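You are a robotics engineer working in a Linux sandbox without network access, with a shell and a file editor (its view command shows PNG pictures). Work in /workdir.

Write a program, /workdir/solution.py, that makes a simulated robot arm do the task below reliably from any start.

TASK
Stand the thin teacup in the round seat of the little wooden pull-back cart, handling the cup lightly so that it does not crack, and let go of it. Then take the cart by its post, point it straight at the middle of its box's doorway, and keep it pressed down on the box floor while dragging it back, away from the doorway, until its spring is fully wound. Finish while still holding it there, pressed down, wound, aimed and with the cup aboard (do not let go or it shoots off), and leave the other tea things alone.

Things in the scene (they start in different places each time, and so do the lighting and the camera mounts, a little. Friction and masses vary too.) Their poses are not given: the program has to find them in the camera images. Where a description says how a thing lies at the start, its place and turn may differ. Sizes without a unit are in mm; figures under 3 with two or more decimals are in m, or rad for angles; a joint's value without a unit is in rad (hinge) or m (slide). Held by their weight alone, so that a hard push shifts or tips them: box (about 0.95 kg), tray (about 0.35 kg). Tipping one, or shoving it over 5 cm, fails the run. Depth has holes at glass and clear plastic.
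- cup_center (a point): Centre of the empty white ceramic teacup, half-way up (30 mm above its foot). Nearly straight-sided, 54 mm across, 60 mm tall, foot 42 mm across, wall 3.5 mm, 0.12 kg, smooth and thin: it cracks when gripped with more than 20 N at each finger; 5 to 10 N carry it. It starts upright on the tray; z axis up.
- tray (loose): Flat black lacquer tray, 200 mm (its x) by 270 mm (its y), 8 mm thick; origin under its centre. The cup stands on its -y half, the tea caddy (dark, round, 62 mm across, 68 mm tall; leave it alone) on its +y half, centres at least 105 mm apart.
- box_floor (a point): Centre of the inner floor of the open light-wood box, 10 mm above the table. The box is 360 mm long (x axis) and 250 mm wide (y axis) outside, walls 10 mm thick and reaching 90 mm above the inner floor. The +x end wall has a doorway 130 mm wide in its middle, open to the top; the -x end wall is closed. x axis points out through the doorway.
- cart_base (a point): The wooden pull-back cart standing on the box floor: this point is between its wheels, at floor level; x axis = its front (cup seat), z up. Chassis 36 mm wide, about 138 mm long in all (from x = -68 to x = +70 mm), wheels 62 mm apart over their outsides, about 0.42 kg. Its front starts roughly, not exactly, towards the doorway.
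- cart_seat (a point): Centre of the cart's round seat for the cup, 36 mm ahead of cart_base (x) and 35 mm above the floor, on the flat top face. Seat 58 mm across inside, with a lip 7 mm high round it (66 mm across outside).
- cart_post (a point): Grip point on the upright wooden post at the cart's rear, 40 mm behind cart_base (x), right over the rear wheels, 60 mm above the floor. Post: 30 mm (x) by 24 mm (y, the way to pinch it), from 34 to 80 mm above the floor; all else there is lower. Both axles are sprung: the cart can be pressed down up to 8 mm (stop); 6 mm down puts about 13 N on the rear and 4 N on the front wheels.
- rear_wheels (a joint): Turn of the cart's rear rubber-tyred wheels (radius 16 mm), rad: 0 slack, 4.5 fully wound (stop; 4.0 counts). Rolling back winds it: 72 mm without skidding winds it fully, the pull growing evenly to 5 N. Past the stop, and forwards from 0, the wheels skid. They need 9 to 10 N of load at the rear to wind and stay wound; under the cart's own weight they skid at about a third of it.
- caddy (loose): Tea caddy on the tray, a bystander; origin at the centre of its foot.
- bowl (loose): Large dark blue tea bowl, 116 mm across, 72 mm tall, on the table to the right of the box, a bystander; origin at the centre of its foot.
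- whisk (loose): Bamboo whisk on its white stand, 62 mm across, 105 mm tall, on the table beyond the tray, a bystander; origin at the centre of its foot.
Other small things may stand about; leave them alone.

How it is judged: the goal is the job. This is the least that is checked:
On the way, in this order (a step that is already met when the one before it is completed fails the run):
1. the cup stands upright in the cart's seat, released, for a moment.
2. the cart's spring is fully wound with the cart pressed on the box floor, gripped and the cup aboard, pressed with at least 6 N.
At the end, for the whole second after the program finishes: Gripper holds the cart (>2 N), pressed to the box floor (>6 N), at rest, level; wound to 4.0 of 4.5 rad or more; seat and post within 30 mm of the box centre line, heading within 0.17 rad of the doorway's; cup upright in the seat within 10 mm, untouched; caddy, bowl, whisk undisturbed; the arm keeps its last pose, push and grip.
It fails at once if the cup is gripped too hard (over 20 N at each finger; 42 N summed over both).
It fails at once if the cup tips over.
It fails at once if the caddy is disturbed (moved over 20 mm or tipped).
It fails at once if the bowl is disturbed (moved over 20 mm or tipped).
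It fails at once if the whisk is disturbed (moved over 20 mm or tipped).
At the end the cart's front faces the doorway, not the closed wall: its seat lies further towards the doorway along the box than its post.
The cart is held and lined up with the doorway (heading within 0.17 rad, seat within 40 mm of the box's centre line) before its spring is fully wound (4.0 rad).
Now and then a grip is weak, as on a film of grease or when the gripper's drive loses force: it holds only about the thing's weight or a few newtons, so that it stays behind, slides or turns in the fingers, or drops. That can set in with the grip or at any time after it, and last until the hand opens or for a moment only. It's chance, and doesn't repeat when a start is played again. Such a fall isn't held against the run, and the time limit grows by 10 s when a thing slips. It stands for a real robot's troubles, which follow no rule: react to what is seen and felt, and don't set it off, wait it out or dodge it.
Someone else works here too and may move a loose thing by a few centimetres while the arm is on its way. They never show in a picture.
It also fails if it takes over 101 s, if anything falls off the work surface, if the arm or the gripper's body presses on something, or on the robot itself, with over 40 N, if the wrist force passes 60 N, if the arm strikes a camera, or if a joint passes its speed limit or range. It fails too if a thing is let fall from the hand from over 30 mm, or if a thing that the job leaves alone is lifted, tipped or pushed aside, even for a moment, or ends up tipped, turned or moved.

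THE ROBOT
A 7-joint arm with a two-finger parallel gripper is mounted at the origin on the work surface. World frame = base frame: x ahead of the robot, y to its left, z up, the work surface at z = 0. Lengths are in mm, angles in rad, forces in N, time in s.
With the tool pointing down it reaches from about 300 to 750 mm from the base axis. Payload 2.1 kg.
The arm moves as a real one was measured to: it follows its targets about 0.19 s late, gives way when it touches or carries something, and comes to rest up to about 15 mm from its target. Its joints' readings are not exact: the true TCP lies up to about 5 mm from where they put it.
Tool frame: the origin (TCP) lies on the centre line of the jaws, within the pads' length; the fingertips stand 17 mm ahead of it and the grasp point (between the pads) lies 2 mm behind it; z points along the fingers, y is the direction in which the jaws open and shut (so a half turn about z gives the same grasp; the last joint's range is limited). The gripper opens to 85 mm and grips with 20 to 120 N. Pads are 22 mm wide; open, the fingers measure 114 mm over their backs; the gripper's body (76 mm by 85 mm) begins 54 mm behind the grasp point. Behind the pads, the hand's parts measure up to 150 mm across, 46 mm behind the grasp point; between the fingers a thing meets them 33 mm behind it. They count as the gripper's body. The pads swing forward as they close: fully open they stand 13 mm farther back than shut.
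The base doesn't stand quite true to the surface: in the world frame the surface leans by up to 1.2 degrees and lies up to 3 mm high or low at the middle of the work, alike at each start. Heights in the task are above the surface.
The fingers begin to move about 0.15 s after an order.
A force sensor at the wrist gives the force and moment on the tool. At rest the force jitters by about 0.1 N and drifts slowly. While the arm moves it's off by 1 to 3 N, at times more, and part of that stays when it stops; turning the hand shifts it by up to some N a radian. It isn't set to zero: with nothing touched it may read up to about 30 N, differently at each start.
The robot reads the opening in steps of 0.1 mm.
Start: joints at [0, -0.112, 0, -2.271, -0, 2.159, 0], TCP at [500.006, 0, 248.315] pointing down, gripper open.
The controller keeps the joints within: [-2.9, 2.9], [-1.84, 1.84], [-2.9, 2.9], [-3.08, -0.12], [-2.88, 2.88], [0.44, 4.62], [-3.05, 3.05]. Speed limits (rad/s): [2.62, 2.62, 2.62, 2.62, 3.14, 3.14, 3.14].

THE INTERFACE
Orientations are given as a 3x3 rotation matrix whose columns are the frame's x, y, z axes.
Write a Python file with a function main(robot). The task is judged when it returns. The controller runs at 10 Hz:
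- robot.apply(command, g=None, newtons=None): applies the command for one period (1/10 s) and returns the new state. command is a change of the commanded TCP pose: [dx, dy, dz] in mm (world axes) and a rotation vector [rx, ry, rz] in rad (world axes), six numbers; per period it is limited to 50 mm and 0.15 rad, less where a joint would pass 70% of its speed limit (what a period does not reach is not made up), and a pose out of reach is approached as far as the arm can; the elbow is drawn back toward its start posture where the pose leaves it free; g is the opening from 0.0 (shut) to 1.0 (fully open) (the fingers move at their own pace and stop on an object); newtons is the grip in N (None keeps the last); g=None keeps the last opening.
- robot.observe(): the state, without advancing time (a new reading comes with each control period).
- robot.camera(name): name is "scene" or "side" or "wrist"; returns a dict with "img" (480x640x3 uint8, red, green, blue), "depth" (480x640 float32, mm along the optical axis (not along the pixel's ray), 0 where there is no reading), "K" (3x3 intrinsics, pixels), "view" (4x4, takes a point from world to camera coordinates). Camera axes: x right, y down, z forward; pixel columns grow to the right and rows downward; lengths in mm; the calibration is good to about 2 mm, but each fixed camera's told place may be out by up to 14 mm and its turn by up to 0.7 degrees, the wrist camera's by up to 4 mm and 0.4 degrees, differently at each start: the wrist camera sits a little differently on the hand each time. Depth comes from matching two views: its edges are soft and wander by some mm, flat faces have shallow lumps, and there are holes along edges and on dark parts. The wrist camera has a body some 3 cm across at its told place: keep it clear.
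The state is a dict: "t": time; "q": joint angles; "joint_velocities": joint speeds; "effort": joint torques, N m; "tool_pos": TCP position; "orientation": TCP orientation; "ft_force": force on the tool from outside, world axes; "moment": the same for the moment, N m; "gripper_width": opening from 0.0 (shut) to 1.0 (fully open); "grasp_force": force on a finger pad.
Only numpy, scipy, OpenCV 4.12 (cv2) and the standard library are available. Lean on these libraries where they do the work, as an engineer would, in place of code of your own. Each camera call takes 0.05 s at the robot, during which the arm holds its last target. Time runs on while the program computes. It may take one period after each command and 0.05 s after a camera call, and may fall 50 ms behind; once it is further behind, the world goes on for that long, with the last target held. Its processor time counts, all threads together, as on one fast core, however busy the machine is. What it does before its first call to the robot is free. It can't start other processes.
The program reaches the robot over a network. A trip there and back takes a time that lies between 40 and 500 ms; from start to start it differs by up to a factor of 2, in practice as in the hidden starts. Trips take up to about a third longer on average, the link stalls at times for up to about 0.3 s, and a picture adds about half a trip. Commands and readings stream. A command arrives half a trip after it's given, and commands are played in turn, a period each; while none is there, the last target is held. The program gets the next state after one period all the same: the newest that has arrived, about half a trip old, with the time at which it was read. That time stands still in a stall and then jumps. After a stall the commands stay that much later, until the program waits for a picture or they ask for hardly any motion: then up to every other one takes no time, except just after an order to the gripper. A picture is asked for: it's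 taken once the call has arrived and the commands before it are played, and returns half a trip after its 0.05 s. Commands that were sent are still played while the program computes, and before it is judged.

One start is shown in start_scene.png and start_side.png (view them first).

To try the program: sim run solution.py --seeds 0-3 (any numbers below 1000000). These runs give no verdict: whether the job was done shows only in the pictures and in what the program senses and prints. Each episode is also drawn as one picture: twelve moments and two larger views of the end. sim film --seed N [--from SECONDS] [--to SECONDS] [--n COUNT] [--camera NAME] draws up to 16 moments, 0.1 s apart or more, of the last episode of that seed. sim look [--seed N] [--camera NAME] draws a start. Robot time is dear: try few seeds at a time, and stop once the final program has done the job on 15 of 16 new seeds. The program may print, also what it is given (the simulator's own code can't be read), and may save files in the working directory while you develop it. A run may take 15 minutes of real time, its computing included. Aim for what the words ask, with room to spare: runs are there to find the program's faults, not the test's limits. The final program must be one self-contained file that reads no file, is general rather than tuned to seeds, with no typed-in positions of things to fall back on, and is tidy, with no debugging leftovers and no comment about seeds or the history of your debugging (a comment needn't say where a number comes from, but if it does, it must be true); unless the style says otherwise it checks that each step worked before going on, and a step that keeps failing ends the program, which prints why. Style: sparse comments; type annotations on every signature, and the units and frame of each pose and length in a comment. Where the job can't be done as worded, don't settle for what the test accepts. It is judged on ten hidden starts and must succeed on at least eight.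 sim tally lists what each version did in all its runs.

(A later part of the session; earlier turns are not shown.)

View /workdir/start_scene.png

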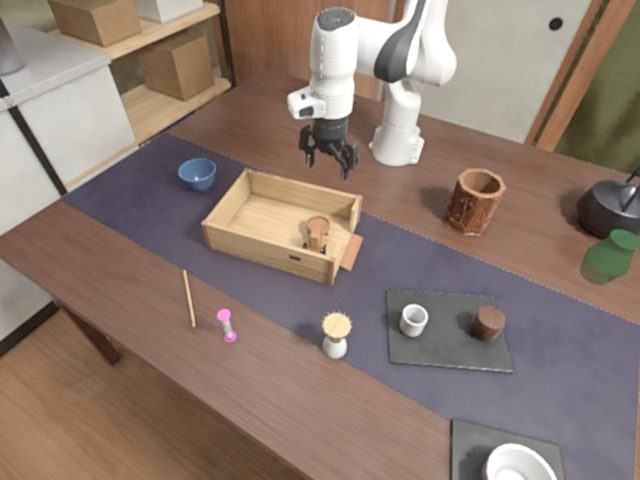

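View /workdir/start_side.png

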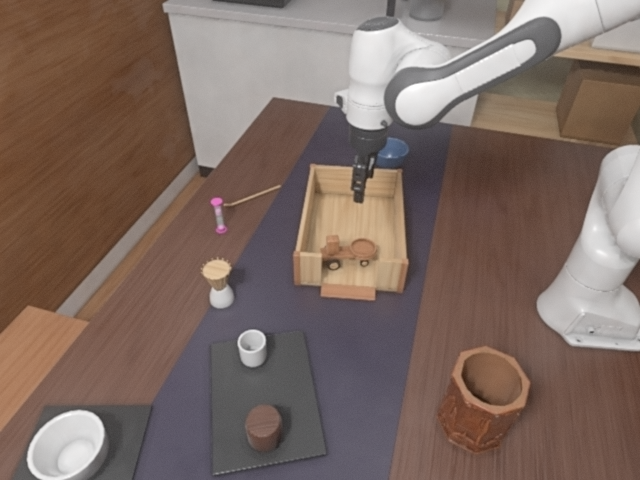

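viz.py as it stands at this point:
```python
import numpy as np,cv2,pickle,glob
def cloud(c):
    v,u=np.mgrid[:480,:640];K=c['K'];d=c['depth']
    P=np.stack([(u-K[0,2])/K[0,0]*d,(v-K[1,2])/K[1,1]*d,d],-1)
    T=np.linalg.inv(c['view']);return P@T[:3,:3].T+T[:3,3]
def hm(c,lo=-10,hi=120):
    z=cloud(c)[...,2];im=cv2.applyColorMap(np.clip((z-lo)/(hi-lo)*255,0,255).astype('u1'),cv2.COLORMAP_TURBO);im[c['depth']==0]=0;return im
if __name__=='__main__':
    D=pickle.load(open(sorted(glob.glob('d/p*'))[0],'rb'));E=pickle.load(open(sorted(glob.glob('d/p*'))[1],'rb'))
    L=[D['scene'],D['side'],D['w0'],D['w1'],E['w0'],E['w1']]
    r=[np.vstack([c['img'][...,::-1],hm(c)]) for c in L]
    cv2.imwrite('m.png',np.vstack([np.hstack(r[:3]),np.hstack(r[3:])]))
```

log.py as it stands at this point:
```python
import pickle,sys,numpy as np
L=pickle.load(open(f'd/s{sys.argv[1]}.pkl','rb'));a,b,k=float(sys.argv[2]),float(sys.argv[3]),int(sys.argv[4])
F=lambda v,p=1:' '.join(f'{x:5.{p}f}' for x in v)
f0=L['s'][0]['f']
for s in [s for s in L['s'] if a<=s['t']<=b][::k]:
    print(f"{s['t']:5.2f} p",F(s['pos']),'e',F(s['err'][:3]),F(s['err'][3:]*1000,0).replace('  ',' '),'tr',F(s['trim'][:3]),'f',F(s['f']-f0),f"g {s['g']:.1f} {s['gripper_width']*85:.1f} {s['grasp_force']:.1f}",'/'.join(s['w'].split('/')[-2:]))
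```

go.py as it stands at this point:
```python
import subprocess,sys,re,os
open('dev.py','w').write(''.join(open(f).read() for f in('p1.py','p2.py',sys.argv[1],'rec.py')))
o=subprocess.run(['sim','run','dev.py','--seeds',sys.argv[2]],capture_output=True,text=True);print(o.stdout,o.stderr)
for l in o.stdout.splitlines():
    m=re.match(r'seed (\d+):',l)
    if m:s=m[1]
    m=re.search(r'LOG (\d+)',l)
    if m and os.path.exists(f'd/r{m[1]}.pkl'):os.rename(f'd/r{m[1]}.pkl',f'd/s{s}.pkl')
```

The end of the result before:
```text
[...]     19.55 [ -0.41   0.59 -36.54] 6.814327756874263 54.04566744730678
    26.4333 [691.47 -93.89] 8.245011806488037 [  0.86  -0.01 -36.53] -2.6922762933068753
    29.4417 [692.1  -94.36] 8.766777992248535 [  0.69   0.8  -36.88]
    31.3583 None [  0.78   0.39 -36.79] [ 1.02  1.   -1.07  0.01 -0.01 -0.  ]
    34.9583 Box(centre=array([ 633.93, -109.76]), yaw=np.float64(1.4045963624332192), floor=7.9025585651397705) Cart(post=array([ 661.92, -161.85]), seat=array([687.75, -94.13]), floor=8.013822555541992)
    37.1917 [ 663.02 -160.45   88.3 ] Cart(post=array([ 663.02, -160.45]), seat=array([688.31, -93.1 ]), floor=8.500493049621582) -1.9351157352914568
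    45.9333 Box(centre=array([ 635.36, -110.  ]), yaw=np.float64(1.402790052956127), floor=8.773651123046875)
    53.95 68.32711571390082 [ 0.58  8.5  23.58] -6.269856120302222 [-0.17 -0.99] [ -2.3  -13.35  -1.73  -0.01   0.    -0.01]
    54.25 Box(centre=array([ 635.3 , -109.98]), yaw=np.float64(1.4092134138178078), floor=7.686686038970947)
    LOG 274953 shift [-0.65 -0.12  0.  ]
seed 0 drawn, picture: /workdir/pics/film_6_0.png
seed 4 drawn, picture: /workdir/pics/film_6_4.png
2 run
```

View /workdir/pics/film_6_0.png

```bash
cd /workdir; cat > shots.py <<'E'
from viz import *
import sys
C=[]
for a in sys.argv[1:]:
    s,ix=a.split(':');L=pickle.load(open(f'd/s{s}.pkl','rb'))['c'];C+=[L[int(i)] for i in ix.split(',')]
r=[]
for c in C:
    im=np.vstack([c['img'][...,::-1],hm(c)]);cv2.putText(im,f"{c['s']['t']:.1f} {c['w']}",(5,20),0,.6,(0,255,0),2);r.append(cv2.resize(im,None,fx=.75,fy=.75,interpolation=3))
while len(r)%4:r.append(0*r[0])
cv2.imwrite('m.png',np.vstack([np.hstack(r[i:i+4]) for i in range(0,len(r),4)]))
E
python3 shots.py 0:5,6,7,8,11,14 4:11,14; python3 log.py 0 14 22 3 | sed 's/ p .* f / f /';python3 log.py 0 43 66 3; python3 log.py 4 46 55 3
```

View /workdir/m.png

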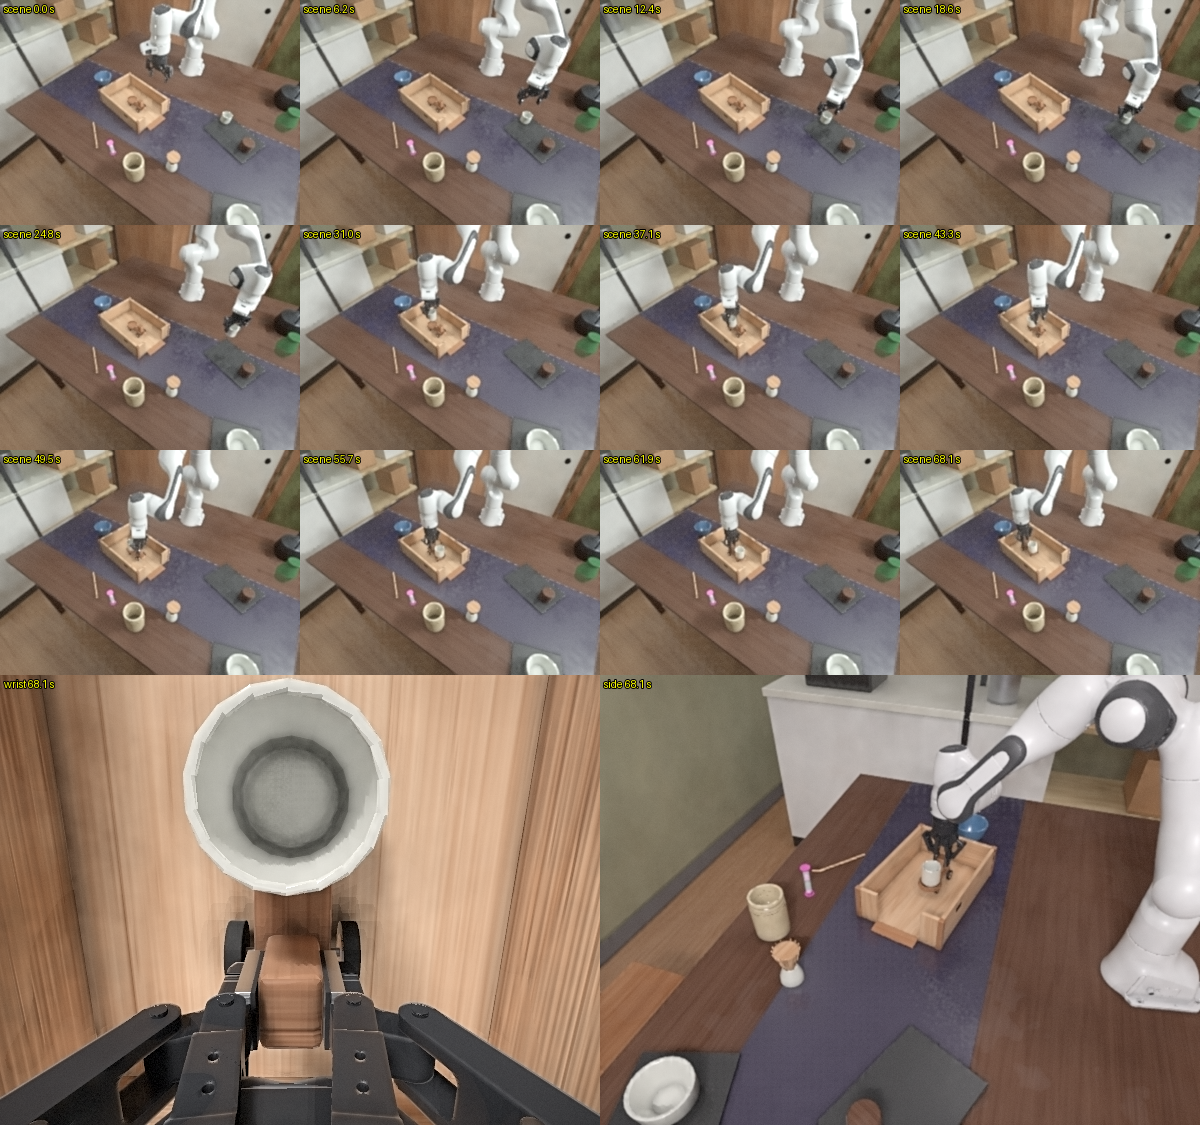

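```text
14.05 f  -1.0   0.2   0.1 g 55.5 85.0 0.0 pinch/wait
14.31 f  -0.9   0.1   0.1 g 55.5 85.0 0.0 pinch/wait
14.64 f  -1.0  -0.1  -0.0 g 55.5 55.5 0.0 pinch/wait
14.93 f  -0.9  -0.0   0.0 g 55.1 55.5 0.0 pinch/wait
15.23 f  -0.9  -0.1   0.1 g 55.1 55.2 0.0 pinch/wait
15.55 f  -1.0  -0.2  -0.0 g 54.8 55.1 0.0 pinch/wait
15.85 f  -0.9   0.0   0.1 g 54.4 54.8 0.0 pinch/wait
16.12 f  -0.8   0.1  -0.1 g 54.4 54.8 0.0 pinch/wait
16.40 f  -1.2  -0.0   0.1 g 54.1 54.5 0.0 pinch/wait
16.70 f  -1.1   0.2   0.1 g 54.1 54.5 0.1 pinch/wait
17.01 f  -0.9  -0.0   0.1 g 54.1 54.0 0.1 pinch/wait
17.35 f  -1.0   0.1   0.1 g 53.7 54.0 0.1 pinch/wait
17.59 f  -1.0   0.1   0.1 g 53.7 54.0 0.1 pinch/wait
17.94 f  -1.2   0.2   0.1 g 53.7 53.7 0.1 pinch/wait
18.22 f  -1.1   0.1   0.2 g 53.4 53.7 0.1 pinch/wait
18.55 f  -1.1   0.2   0.3 g 53.4 53.3 0.1 pinch/wait
18.82 f  -1.1   0.2   0.2 g 53.0 53.3 0.1 pinch/wait
19.15 f  -1.0   0.2   0.3 g 53.0 53.3 0.1 pinch/wait
19.43 f  -1.2   0.2   0.2 g 53.0 53.0 0.1 pinch/wait
19.74 f  -1.2   0.2   0.3 g 52.7 53.0 0.2 pinch/wait
20.05 f  -1.2   0.2   0.2 g 52.7 53.0 0.2 pinch/wait
20.35 f  -1.1   0.3   0.2 g 52.3 52.7 0.2 pinch/wait
20.64 f  -1.1   0.2   0.3 g 52.3 52.7 0.2 pinch/wait
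20.95 f  -1.4   0.1   0.8 g 52.3 52.4 3.3 pinch/wait
21.22 f  -1.3  -0.0   0.7 g 52.1 52.4 3.3 pinch/wait
21.53 f  -1.4   0.2   0.3 g 52.1 52.3 7.8 pinch/wait
21.84 f  -1.2   0.2   0.6 g 52.1 52.3 7.9 pick_cup/move
43.04 p 559.8 -79.7 125.0 e   0.8  -0.9   1.7   -8  -4   3 tr   0.0  -0.1  -0.0 f  -1.2  -0.4   0.2 g 50.0 50.0 0.0 take_post/move
43.41 p 559.8 -79.7 125.0 e   0.8  -0.8 -13.6   -8  -4   3 tr   0.0  -0.1  -0.0 f  -1.2  -0.3   0.1 g 50.0 50.0 0.0 take_post/move
43.70 p 560.2 -79.9 124.6 e   0.4  -0.6 -36.6   -8  -2   3 tr   0.0  -0.0  -0.0 f  -1.1  -0.4   0.6 g 50.0 50.0 0.0 take_post/move
44.02 p 559.5 -80.0 109.5 e   1.1  -0.4 -36.8   -8  -0   4 tr   0.0  -0.0  -0.0 f  -1.4  -0.5   0.4 g 50.0 50.0 0.0 take_post/move
44.32 p 559.0 -80.1  84.8 e   1.5  -0.4 -13.3   -9  -2   4 tr   0.0  -0.0  -0.0 f  -1.4  -0.0  -0.4 g 50.0 50.0 0.0 rest/wait
44.58 p 559.0 -80.2  72.2 e   1.6  -0.3  -0.8  -10  -4   5 tr   0.0  -0.0  -0.0 f  -1.2  -0.5  -0.1 g 50.0 50.0 0.0 rest/wait
44.89 p 559.2 -80.2  71.3 e   1.4  -0.3   0.1  -10  -3   5 tr   1.1  -0.2  -0.5 f  -1.4  -0.5   0.2 g 50.0 50.0 0.0 rest/wait
45.21 p 559.8 -80.4  71.5 e   0.8  -0.1  -0.0   -5  -1   1 tr   1.1  -0.2  -0.5 f  -1.3  -0.8   0.2 g 0.0 50.0 0.0 take_post/wait
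45.48 p 560.3 -78.9  71.6 e   0.3  -1.5  -0.1   -2  -1  -2 tr   1.1  -0.2  -0.5 f  -1.5  -0.6  -0.0 g 0.0 50.0 0.0 take_post/wait
45.78 p 560.2 -79.5  71.6 e   0.4  -1.0  -0.1   -2  -1  -1 tr   1.1  -0.2  -0.5 f  -1.4  -0.5   0.1 g 0.0 26.9 0.0 take_post/wait
46.12 p 560.2 -79.5  71.6 e   0.3  -0.9  -0.1   -1  -1  -1 tr   1.1  -0.2  -0.5 f  -1.8  -0.4   0.9 g 0.0 22.7 87.7 take_post/wait
46.95 p 560.2 -79.5  71.5 e   0.3  -1.0   7.0   -1  -1  -2 tr   1.0  -0.2  -0.5 f  -1.8  -0.3   0.8 g 0.0 22.7 87.7 aim/move
47.26 p 560.5 -79.6  72.8 e   0.1  -0.8  12.7   -0   0  -1 tr   0.9  -0.2  -0.5 f  -1.7  -0.1  -2.9 g 0.0 22.7 87.8 aim/move
47.54 p 560.0 -79.6  78.0 e   0.6  -0.9   7.6   -0  -1  -1 tr   0.9  -0.2  -0.5 f  -1.1  -0.4  -6.2 g 0.0 22.7 88.0 rest/wait
47.86 p 559.8 -79.6  81.1 e   0.7  -0.9   4.4   -0  -1  -1 tr   1.5  -0.8   3.0 f  -1.1  -0.4  -5.6 g 0.0 22.7 88.0 rest/wait
48.14 p 559.8 -79.6  81.1 e   0.8  -0.9   4.4   -0  -2  -1 tr   1.5  -0.8   3.0 f  -1.3  -0.4  -5.7 g 0.0 22.7 88.0 rest/wait
48.41 p 560.5 -79.8  83.1 e   0.1  -0.6   2.4   -0  -1  -1 tr   2.0  -1.5   5.9 f  -0.7  -0.1  -5.7 g 0.0 22.7 88.0 rest/wait
48.76 p 561.0 -80.1  84.6 e  -0.4  -0.4   0.9   -0  -1  -1 tr   2.0  -1.5   5.9 f  -1.2  -0.4  -6.1 g 0.0 22.7 88.0 rest/wait
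49.54 p 562.7 -80.9  87.2 e  -1.0   0.3  -1.7   0  -0  -28 tr   2.0  -1.5   5.8 f  -1.3  -0.1  -5.5 g 0.0 22.7 88.0 aim/move
49.83 p 562.7 -80.9  87.3 e   2.4  -0.1  -1.8   0  -0 -109 tr   1.9  -1.4   5.5 f  -1.2  -0.3  -5.5 g 0.0 22.7 88.0 aim/move
50.16 p 563.7 -81.4  88.4 e   6.6  -0.9  -2.8   1   0 -199 tr   1.8  -1.3   5.2 f  -1.3  -0.1  -5.8 g 0.0 22.7 87.9 aim/move
50.46 p 566.2 -82.7  90.2 e  10.8  -2.6  -4.7   4   1 -288 tr   1.6  -1.2   4.7 f  -1.6   0.3  -6.0 g 0.0 22.7 87.9 aim/move
50.73 p 571.0 -84.0  90.1 e  13.1  -6.2  -4.6   5   1 -379 tr   1.4  -1.1   4.2 f  -1.0   0.5  -5.0 g 0.0 22.7 87.9 aim/move
51.02 p 577.4 -87.1  89.6 e  13.0 -10.7  -4.1   5   2 -457 tr   1.3  -0.9   3.7 f  -1.0  -0.1  -5.4 g 0.0 22.7 87.9 aim/move
51.33 p 584.3 -92.3  89.2 e  10.5 -15.2  -3.7   5   3 -522 tr   1.1  -0.8   3.3 f  -0.5  -0.0  -5.2 g 0.0 22.7 87.9 aim/move
51.61 p 590.2 -99.7  88.9 e   5.7 -18.7  -3.4   6   3 -576 tr   1.0  -0.7   2.9 f  -0.5   1.1  -6.2 g 0.0 22.7 88.2 aim/move
51.96 p 595.0 -111.5  88.2 e  -1.5 -17.7  -2.6   7   3 -545 tr   0.8  -0.6   2.5 f  -1.4   0.3  -6.8 g 0.0 22.7 88.2 aim/move
52.22 p 595.8 -121.1  87.7 e  -7.8 -17.2  -2.2   8   2 -583 tr   0.7  -0.5   2.2 f   0.0   1.0  -5.4 g 0.0 22.7 88.1 aim/move
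52.52 p 593.8 -132.4  87.7 e -13.4 -12.8  -2.2   10   2 -552 tr   0.6  -0.5   1.9 f   0.3  -1.0  -5.7 g 0.0 22.7 88.2 aim/move
52.85 p 588.1 -142.5  85.9 e -16.2  -6.8  -0.4   9  -3 -486 tr   0.6  -0.4   1.7 f   1.5   0.5  -5.2 g 0.0 22.7 88.2 aim/move
53.12 p 582.0 -148.7  83.5 e -18.1  -2.3   2.1   10  -7 -457 tr   0.5  -0.4   1.5 f   0.3  -0.3  -5.0 g 0.0 22.7 88.0 aim/move
53.42 p 573.3 -152.5  83.2 e -16.0   1.5   2.3   10  -9 -374 tr   0.5  -0.4   1.4 f   0.3  -0.0  -5.2 g 0.0 22.7 88.0 aim/move
53.74 p 564.6 -153.4  83.1 e -12.0   3.0   2.4   8  -9 -273 tr   0.5  -0.3   1.3 f   0.5  -0.4  -5.2 g 0.0 22.7 88.0 aim/move
54.05 p 557.9 -152.1  82.9 e  -7.8   2.3   2.6   6  -9 -171 tr   0.4  -0.3   1.3 f   0.7  -0.8  -4.8 g 0.0 22.7 88.0 aim/move
54.35 p 553.1 -151.0  82.8 e  -3.5   1.4   2.7   4  -9  -70 tr   0.4  -0.3   1.3 f   0.5  -0.5  -5.8 g 0.0 22.7 88.0 rest/wait
54.62 p 550.8 -149.6  82.8 e  -1.1  -0.1   2.7   2  -9  -13 tr   0.4  -0.3   1.3 f   0.6  -1.5  -5.5 g 0.0 22.7 88.0 rest/wait
54.95 p 550.5 -148.0  82.5 e  -0.9  -1.6   3.0   -3  -7   3 tr   0.4  -0.3   1.3 f   0.2  -0.8  -5.7 g 0.0 22.7 88.0 rest/wait
55.26 p 550.5 -148.3  82.6 e  -0.8  -1.3   3.0   -4  -7   4 tr   0.4  -0.3   1.3 f   0.2  -0.9  -5.7 g 0.0 22.7 88.0 rest/wait
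55.53 p 550.5 -148.2  82.6 e  -0.9  -1.5   2.9   -4  -7   4 tr   0.4  -0.3   1.3 f   0.4  -0.8  -5.8 g 0.0 22.7 88.0 rest/wait
55.83 p 550.5 -148.2  82.6 e  -0.9  -1.4   2.9   -4  -7   4 tr  -0.2  -1.3   3.3 f   0.5  -0.9  -5.8 g 0.0 22.7 88.0 rest/wait
56.15 p 550.5 -148.5  82.8 e  -0.9  -1.2   2.8   -3  -7   2 tr  -0.2  -1.3   3.3 f   0.2  -1.2  -5.9 g 0.0 22.7 88.0 rest/wait
56.45 p 549.5 -150.9  84.8 e   0.1   1.3   0.7   4  -5  -9 tr  -0.2  -1.3   3.3 f   0.4  -1.2  -5.6 g 0.0 22.7 88.1 rest/wait
56.71 p 549.3 -150.8  85.1 e   0.4   1.1   0.4   4  -4  -12 tr  -0.2  -1.3   3.3 f   0.7  -0.9  -5.2 g 0.0 22.7 88.1 rest/wait
57.59 p 549.3 -150.9  84.9 e   0.4   1.2   0.6   3  -4  -15 tr  -0.2  -1.3   3.3 f   0.4  -1.0  -5.4 g 0.0 22.7 88.1 wind/mean_force
57.88 p 549.3 -150.8  84.9 e   0.3   1.1  -1.9   4  -4  -15 tr  -0.2  -1.3   3.2 f   0.5  -1.0  -5.5 g 0.0 22.7 88.1 wind/move
58.20 p 549.3 -150.7  84.7 e   0.3   1.1 -12.1   4  -4  -15 tr  -0.2  -1.1   2.8 f   0.4  -1.0  -5.3 g 0.0 22.7 88.1 wind/move
58.50 p 548.1 -149.8  81.9 e   1.5   0.1 -17.7   1  -2  -15 tr  -0.1  -1.0   2.5 f   0.4  -1.0  -5.2 g 0.0 22.7 88.1 wind/move
58.79 p 547.3 -149.2  72.6 e   2.3  -0.5  -9.1   -1  -1  -15 tr  -0.1  -1.0   2.5 f  -0.1  -0.9  -2.5 g 0.0 22.7 88.6 wind
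59.05 p 547.3 -149.3  71.4 e   2.3  -0.4  -7.9   -3  -1  -14 tr  -0.1  -1.0   2.5 f  -1.4  -0.5   0.2 g 0.0 22.7 88.9 wind
59.39 p 547.0 -149.3  69.2 e   2.6  -0.4  -5.7   -5  -1  -13 tr  -0.1  -1.0   2.5 f   0.3  -1.2   4.8 g 0.0 22.7 89.2 wind
59.69 p 546.8 -149.5  66.5 e   2.9  -0.1  -3.0   -5  -2  -12 tr  -0.1  -1.0   2.5 f   0.2  -1.4  12.4 g 0.0 22.7 90.4 rest/wait
59.99 p 546.6 -149.7  66.1 e   3.0   0.0  -2.6   -7  -2  -12 tr  -0.1  -1.0   2.5 f   0.1  -1.9  15.2 g 0.0 22.7 90.8 wind/wait
60.27 p 546.6 -149.7  66.1 e   3.0   0.1  -2.6   -7  -1  -12 tr  -0.1  -1.0   2.5 f   0.2  -1.8  14.9 g 0.0 22.7 90.8 wind/wait
60.59 p 546.6 -149.8  66.1 e   2.9  -0.0  -2.6   -7  -1  -13 tr  -0.1  -1.0   2.5 f   0.2  -1.9  14.7 g 0.0 22.7 90.9 wind/move
60.86 p 546.6 -149.8  66.0 e   2.5  -2.1  -2.5   -8  -1  -13 tr  -0.1  -1.0   2.4 f   0.3  -2.0  15.3 g 0.0 22.7 91.0 wind/move
61.17 p 546.6 -149.9  65.9 e   1.5  -6.3  -2.4   -9  -1  -13 tr  -0.1  -0.9   2.3 f   0.5  -1.6  15.9 g 0.0 22.7 91.0 wind/move
61.49 p 546.4 -150.2  65.6 e   0.2 -12.4  -2.1  -10  -1  -11 tr  -0.1  -0.9   2.1 f   1.3   0.1  16.2 g 0.0 22.7 90.9 wind/move
61.79 p 546.3 -150.7  65.4 e  -1.6 -20.1  -1.9  -12  -1  -10 tr  -0.1  -0.8   1.9 f   2.1   2.5  15.9 g 0.0 22.7 90.9 wind/move
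62.08 p 545.8 -153.1  65.2 e  -3.3 -27.0  -1.7  -13  -0  -10 tr  -0.1  -0.7   1.7 f   1.4   4.1  17.1 g 0.0 22.7 91.0 wind/move
62.35 p 544.5 -159.5  65.0 e  -4.3 -30.4  -1.5  -13   0  -10 tr  -0.1  -0.6   1.5 f   0.7   5.4  18.2 g 0.0 22.7 91.1 wind/move
62.69 p 542.5 -168.9  64.8 e  -4.7 -30.9  -1.3  -13   0  -10 tr  -0.1  -0.5   1.3 f   0.7   6.2  18.5 g 0.0 22.7 91.2 wind/move
62.96 p 540.7 -177.4  64.7 e  -5.1 -31.7  -1.2  -14  -2  -10 tr  -0.1  -0.5   1.2 f   0.6   7.2  18.2 g 0.0 22.7 91.2 wind/move
63.26 p 538.6 -187.6  64.6 e  -4.8 -29.5  -1.1  -16  -5  -9 tr  -0.1  -0.4   1.1 f   1.4   6.8  17.4 g 0.0 22.7 91.2 wind/move
63.55 p 536.6 -196.6  64.5 e  -4.4 -26.9  -1.0  -16  -5  -9 tr  -0.1  -0.4   1.0 f   0.8   7.3  17.5 g 0.0 22.7 91.1 wind/move
63.88 p 534.7 -205.5  64.4 e  -3.5 -22.4  -0.9  -16  -5  -9 tr  -0.1  -0.4   0.9 f   1.5   8.0  17.0 g 0.0 22.7 91.1 wind/move
64.20 p 533.4 -211.7  64.4 e  -2.7 -18.3  -0.9  -16  -5  -9 tr  -0.1  -0.4   0.9 f   1.2   8.0  17.9 g 0.0 22.7 91.1 wind/move
64.49 p 532.7 -214.8  64.3 e  -2.0 -15.4  -0.8  -17  -5  -9 tr  -0.1  -0.4   0.9 f   1.4   8.1  18.0 g 0.0 22.7 91.1 rest/wait
64.78 p 532.4 -216.2  64.2 e  -1.7 -13.9  -0.7  -18  -5  -9 tr  -0.1  -0.4   0.9 f   1.4   8.0  17.9 g 0.0 22.7 91.2 rest/wait
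65.08 p 532.3 -216.4  64.2 e  -1.7 -13.7  -0.7  -19  -5  -9 tr  -0.1  -0.4   0.9 f   1.4   8.1  17.6 g 0.0 22.7 91.1 wind/mean_force
46.52 p 631.8 -119.3  86.5 e   0.4  -0.3   1.0   1  -6  -2 tr  -0.4   0.1   3.6 f  -0.1   0.7  -5.7 g 0.0 22.8 88.0 wind/mean_force
46.81 p 631.8 -119.3  86.4 e   0.4  -0.3   0.3   1  -6  -2 tr  -0.4   0.1   3.6 f   0.1   0.7  -5.6 g 0.0 22.8 88.0 wind/move
47.16 p 631.8 -119.3  86.4 e   0.5  -0.3  -8.1   1  -6  -2 tr  -0.4   0.1   3.2 f   0.1   0.5  -5.7 g 0.0 22.8 88.2 wind/move
47.45 p 630.9 -119.0  84.7 e   1.4  -0.6 -16.7   1  -5  -3 tr  -0.3   0.1   2.8 f   0.4   0.7  -5.4 g 0.0 22.8 87.9 wind/move
47.75 p 629.2 -118.6  76.3 e   3.0  -1.1 -10.9   1  -5  -3 tr  -0.3   0.1   2.7 f   0.1   0.1  -3.1 g 0.0 22.8 88.2 wind
48.04 p 629.2 -118.6  74.1 e   3.0  -1.0  -8.6   1  -5  -3 tr  -0.3   0.1   2.7 f  -1.4   1.2   0.0 g 0.0 22.8 88.4 wind
48.31 p 629.0 -118.6  73.1 e   3.2  -1.0  -7.6   2  -6  -4 tr  -0.3   0.1   2.7 f  -0.7   0.7   2.2 g 0.0 22.8 88.8 wind
48.63 p 628.8 -118.7  69.7 e   3.5  -0.9  -4.2   2  -7  -3 tr  -0.3   0.1   2.7 f  -0.8   0.9  11.3 g 0.0 23.0 90.0 rest/wait
48.96 p 628.6 -118.9  69.2 e   3.7  -0.7  -3.7   2  -7  -3 tr  -0.3   0.1   2.7 f  -0.7   0.6  15.7 g 0.0 23.0 90.5 rest/wait
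49.23 p 628.6 -118.9  69.2 e   3.7  -0.7  -3.7   3  -7  -3 tr  -0.3   0.1   2.7 f  -0.7   0.8  15.8 g 0.0 23.0 90.5 wind/wait
49.55 p 628.6 -118.9  69.2 e   3.7  -0.7  -3.7   3  -7  -4 tr  -0.3   0.1   2.7 f  -0.6   0.8  16.1 g 0.0 23.0 90.5 wind/wait
49.83 p 628.6 -118.9  69.2 e   3.6  -1.3  -3.7   3  -7  -4 tr  -0.3   0.1   2.7 f  -0.7   0.8  16.5 g 0.0 23.0 90.5 wind/move
50.15 p 628.6 -118.9  69.2 e   2.9  -4.1  -3.7   4  -7  -4 tr  -0.3   0.1   2.6 f  -0.7   0.9  16.7 g 0.0 23.0 90.5 wind/move
50.43 p 628.6 -119.0  69.1 e   1.9  -9.1  -3.7   3  -7  -4 tr  -0.3   0.1   2.4 f  -0.4   1.8  15.8 g 0.0 23.0 90.9 wind/move
50.76 p 628.5 -119.6  68.7 e   0.5 -15.5  -3.3   -2  -6  -4 tr  -0.3   0.0   2.2 f   0.1   3.4  15.8 g 0.0 23.0 90.9 wind/move
51.02 p 628.3 -120.2  68.4 e  -1.2 -23.4  -3.0   -6  -6  -4 tr  -0.2   0.0   2.0 f   0.8   5.3  15.5 g 0.0 23.0 90.9 wind/move
51.35 p 627.2 -125.8  68.2 e  -2.1 -27.3  -2.8   -8  -5  -4 tr  -0.2   0.0   1.8 f   0.4   6.4  16.2 g 0.0 23.0 90.9 wind/move
51.64 p 625.4 -134.6  68.0 e  -2.4 -28.4  -2.5  -11  -4  -4 tr  -0.2   0.0   1.6 f   0.9   6.4  16.0 g 0.0 23.0 90.8 wind/move
51.95 p 623.3 -144.4  67.8 e  -2.5 -28.3  -2.3  -12  -3  -4 tr  -0.2   0.0   1.4 f   1.9   7.6  16.5 g 0.0 23.0 90.8 wind/move
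52.23 p 621.4 -153.3  67.7 e  -2.5 -28.3  -2.2  -12  -2  -3 tr  -0.2   0.0   1.2 f   2.7   7.3  16.3 g 0.0 23.0 90.8 wind/move
52.52 p 619.7 -162.0  67.5 e  -2.4 -27.2  -2.1  -12  -1  -3 tr  -0.1   0.0   1.1 f   2.1   8.0  16.8 g 0.0 23.0 90.9 wind/move
52.86 p 618.1 -170.1  67.2 e  -2.1 -24.9  -1.8  -14   0  -3 tr  -0.1   0.0   1.0 f   1.1   9.6  18.2 g 0.0 23.0 91.0 wind/move
53.14 p 617.3 -175.7  67.1 e  -2.0 -22.9  -1.7  -15   1  -3 tr  -0.1   0.0   1.0 f   0.6   9.5  18.3 g 0.0 23.0 91.0 wind/move
53.42 p 617.3 -182.8  67.1 e  -2.3 -16.9  -1.7  -14   3  -5 tr  -0.1   0.0   1.0 f   1.0   8.9  18.6 g 0.0 23.0 91.0 wind/move
53.75 p 617.3 -185.9  67.1 e  -2.3 -13.8  -1.7  -14   1  -5 tr  -0.1   0.0   1.0 f   0.5   9.3  18.1 g 0.0 23.0 91.0 rest/wait
54.05 p 617.4 -186.3  67.2 e  -2.3 -13.5  -1.7  -14   1  -5 tr  -0.1   0.0   1.0 f   0.6   9.1  18.0 g 0.0 23.0 91.0 wind/mean_force
```

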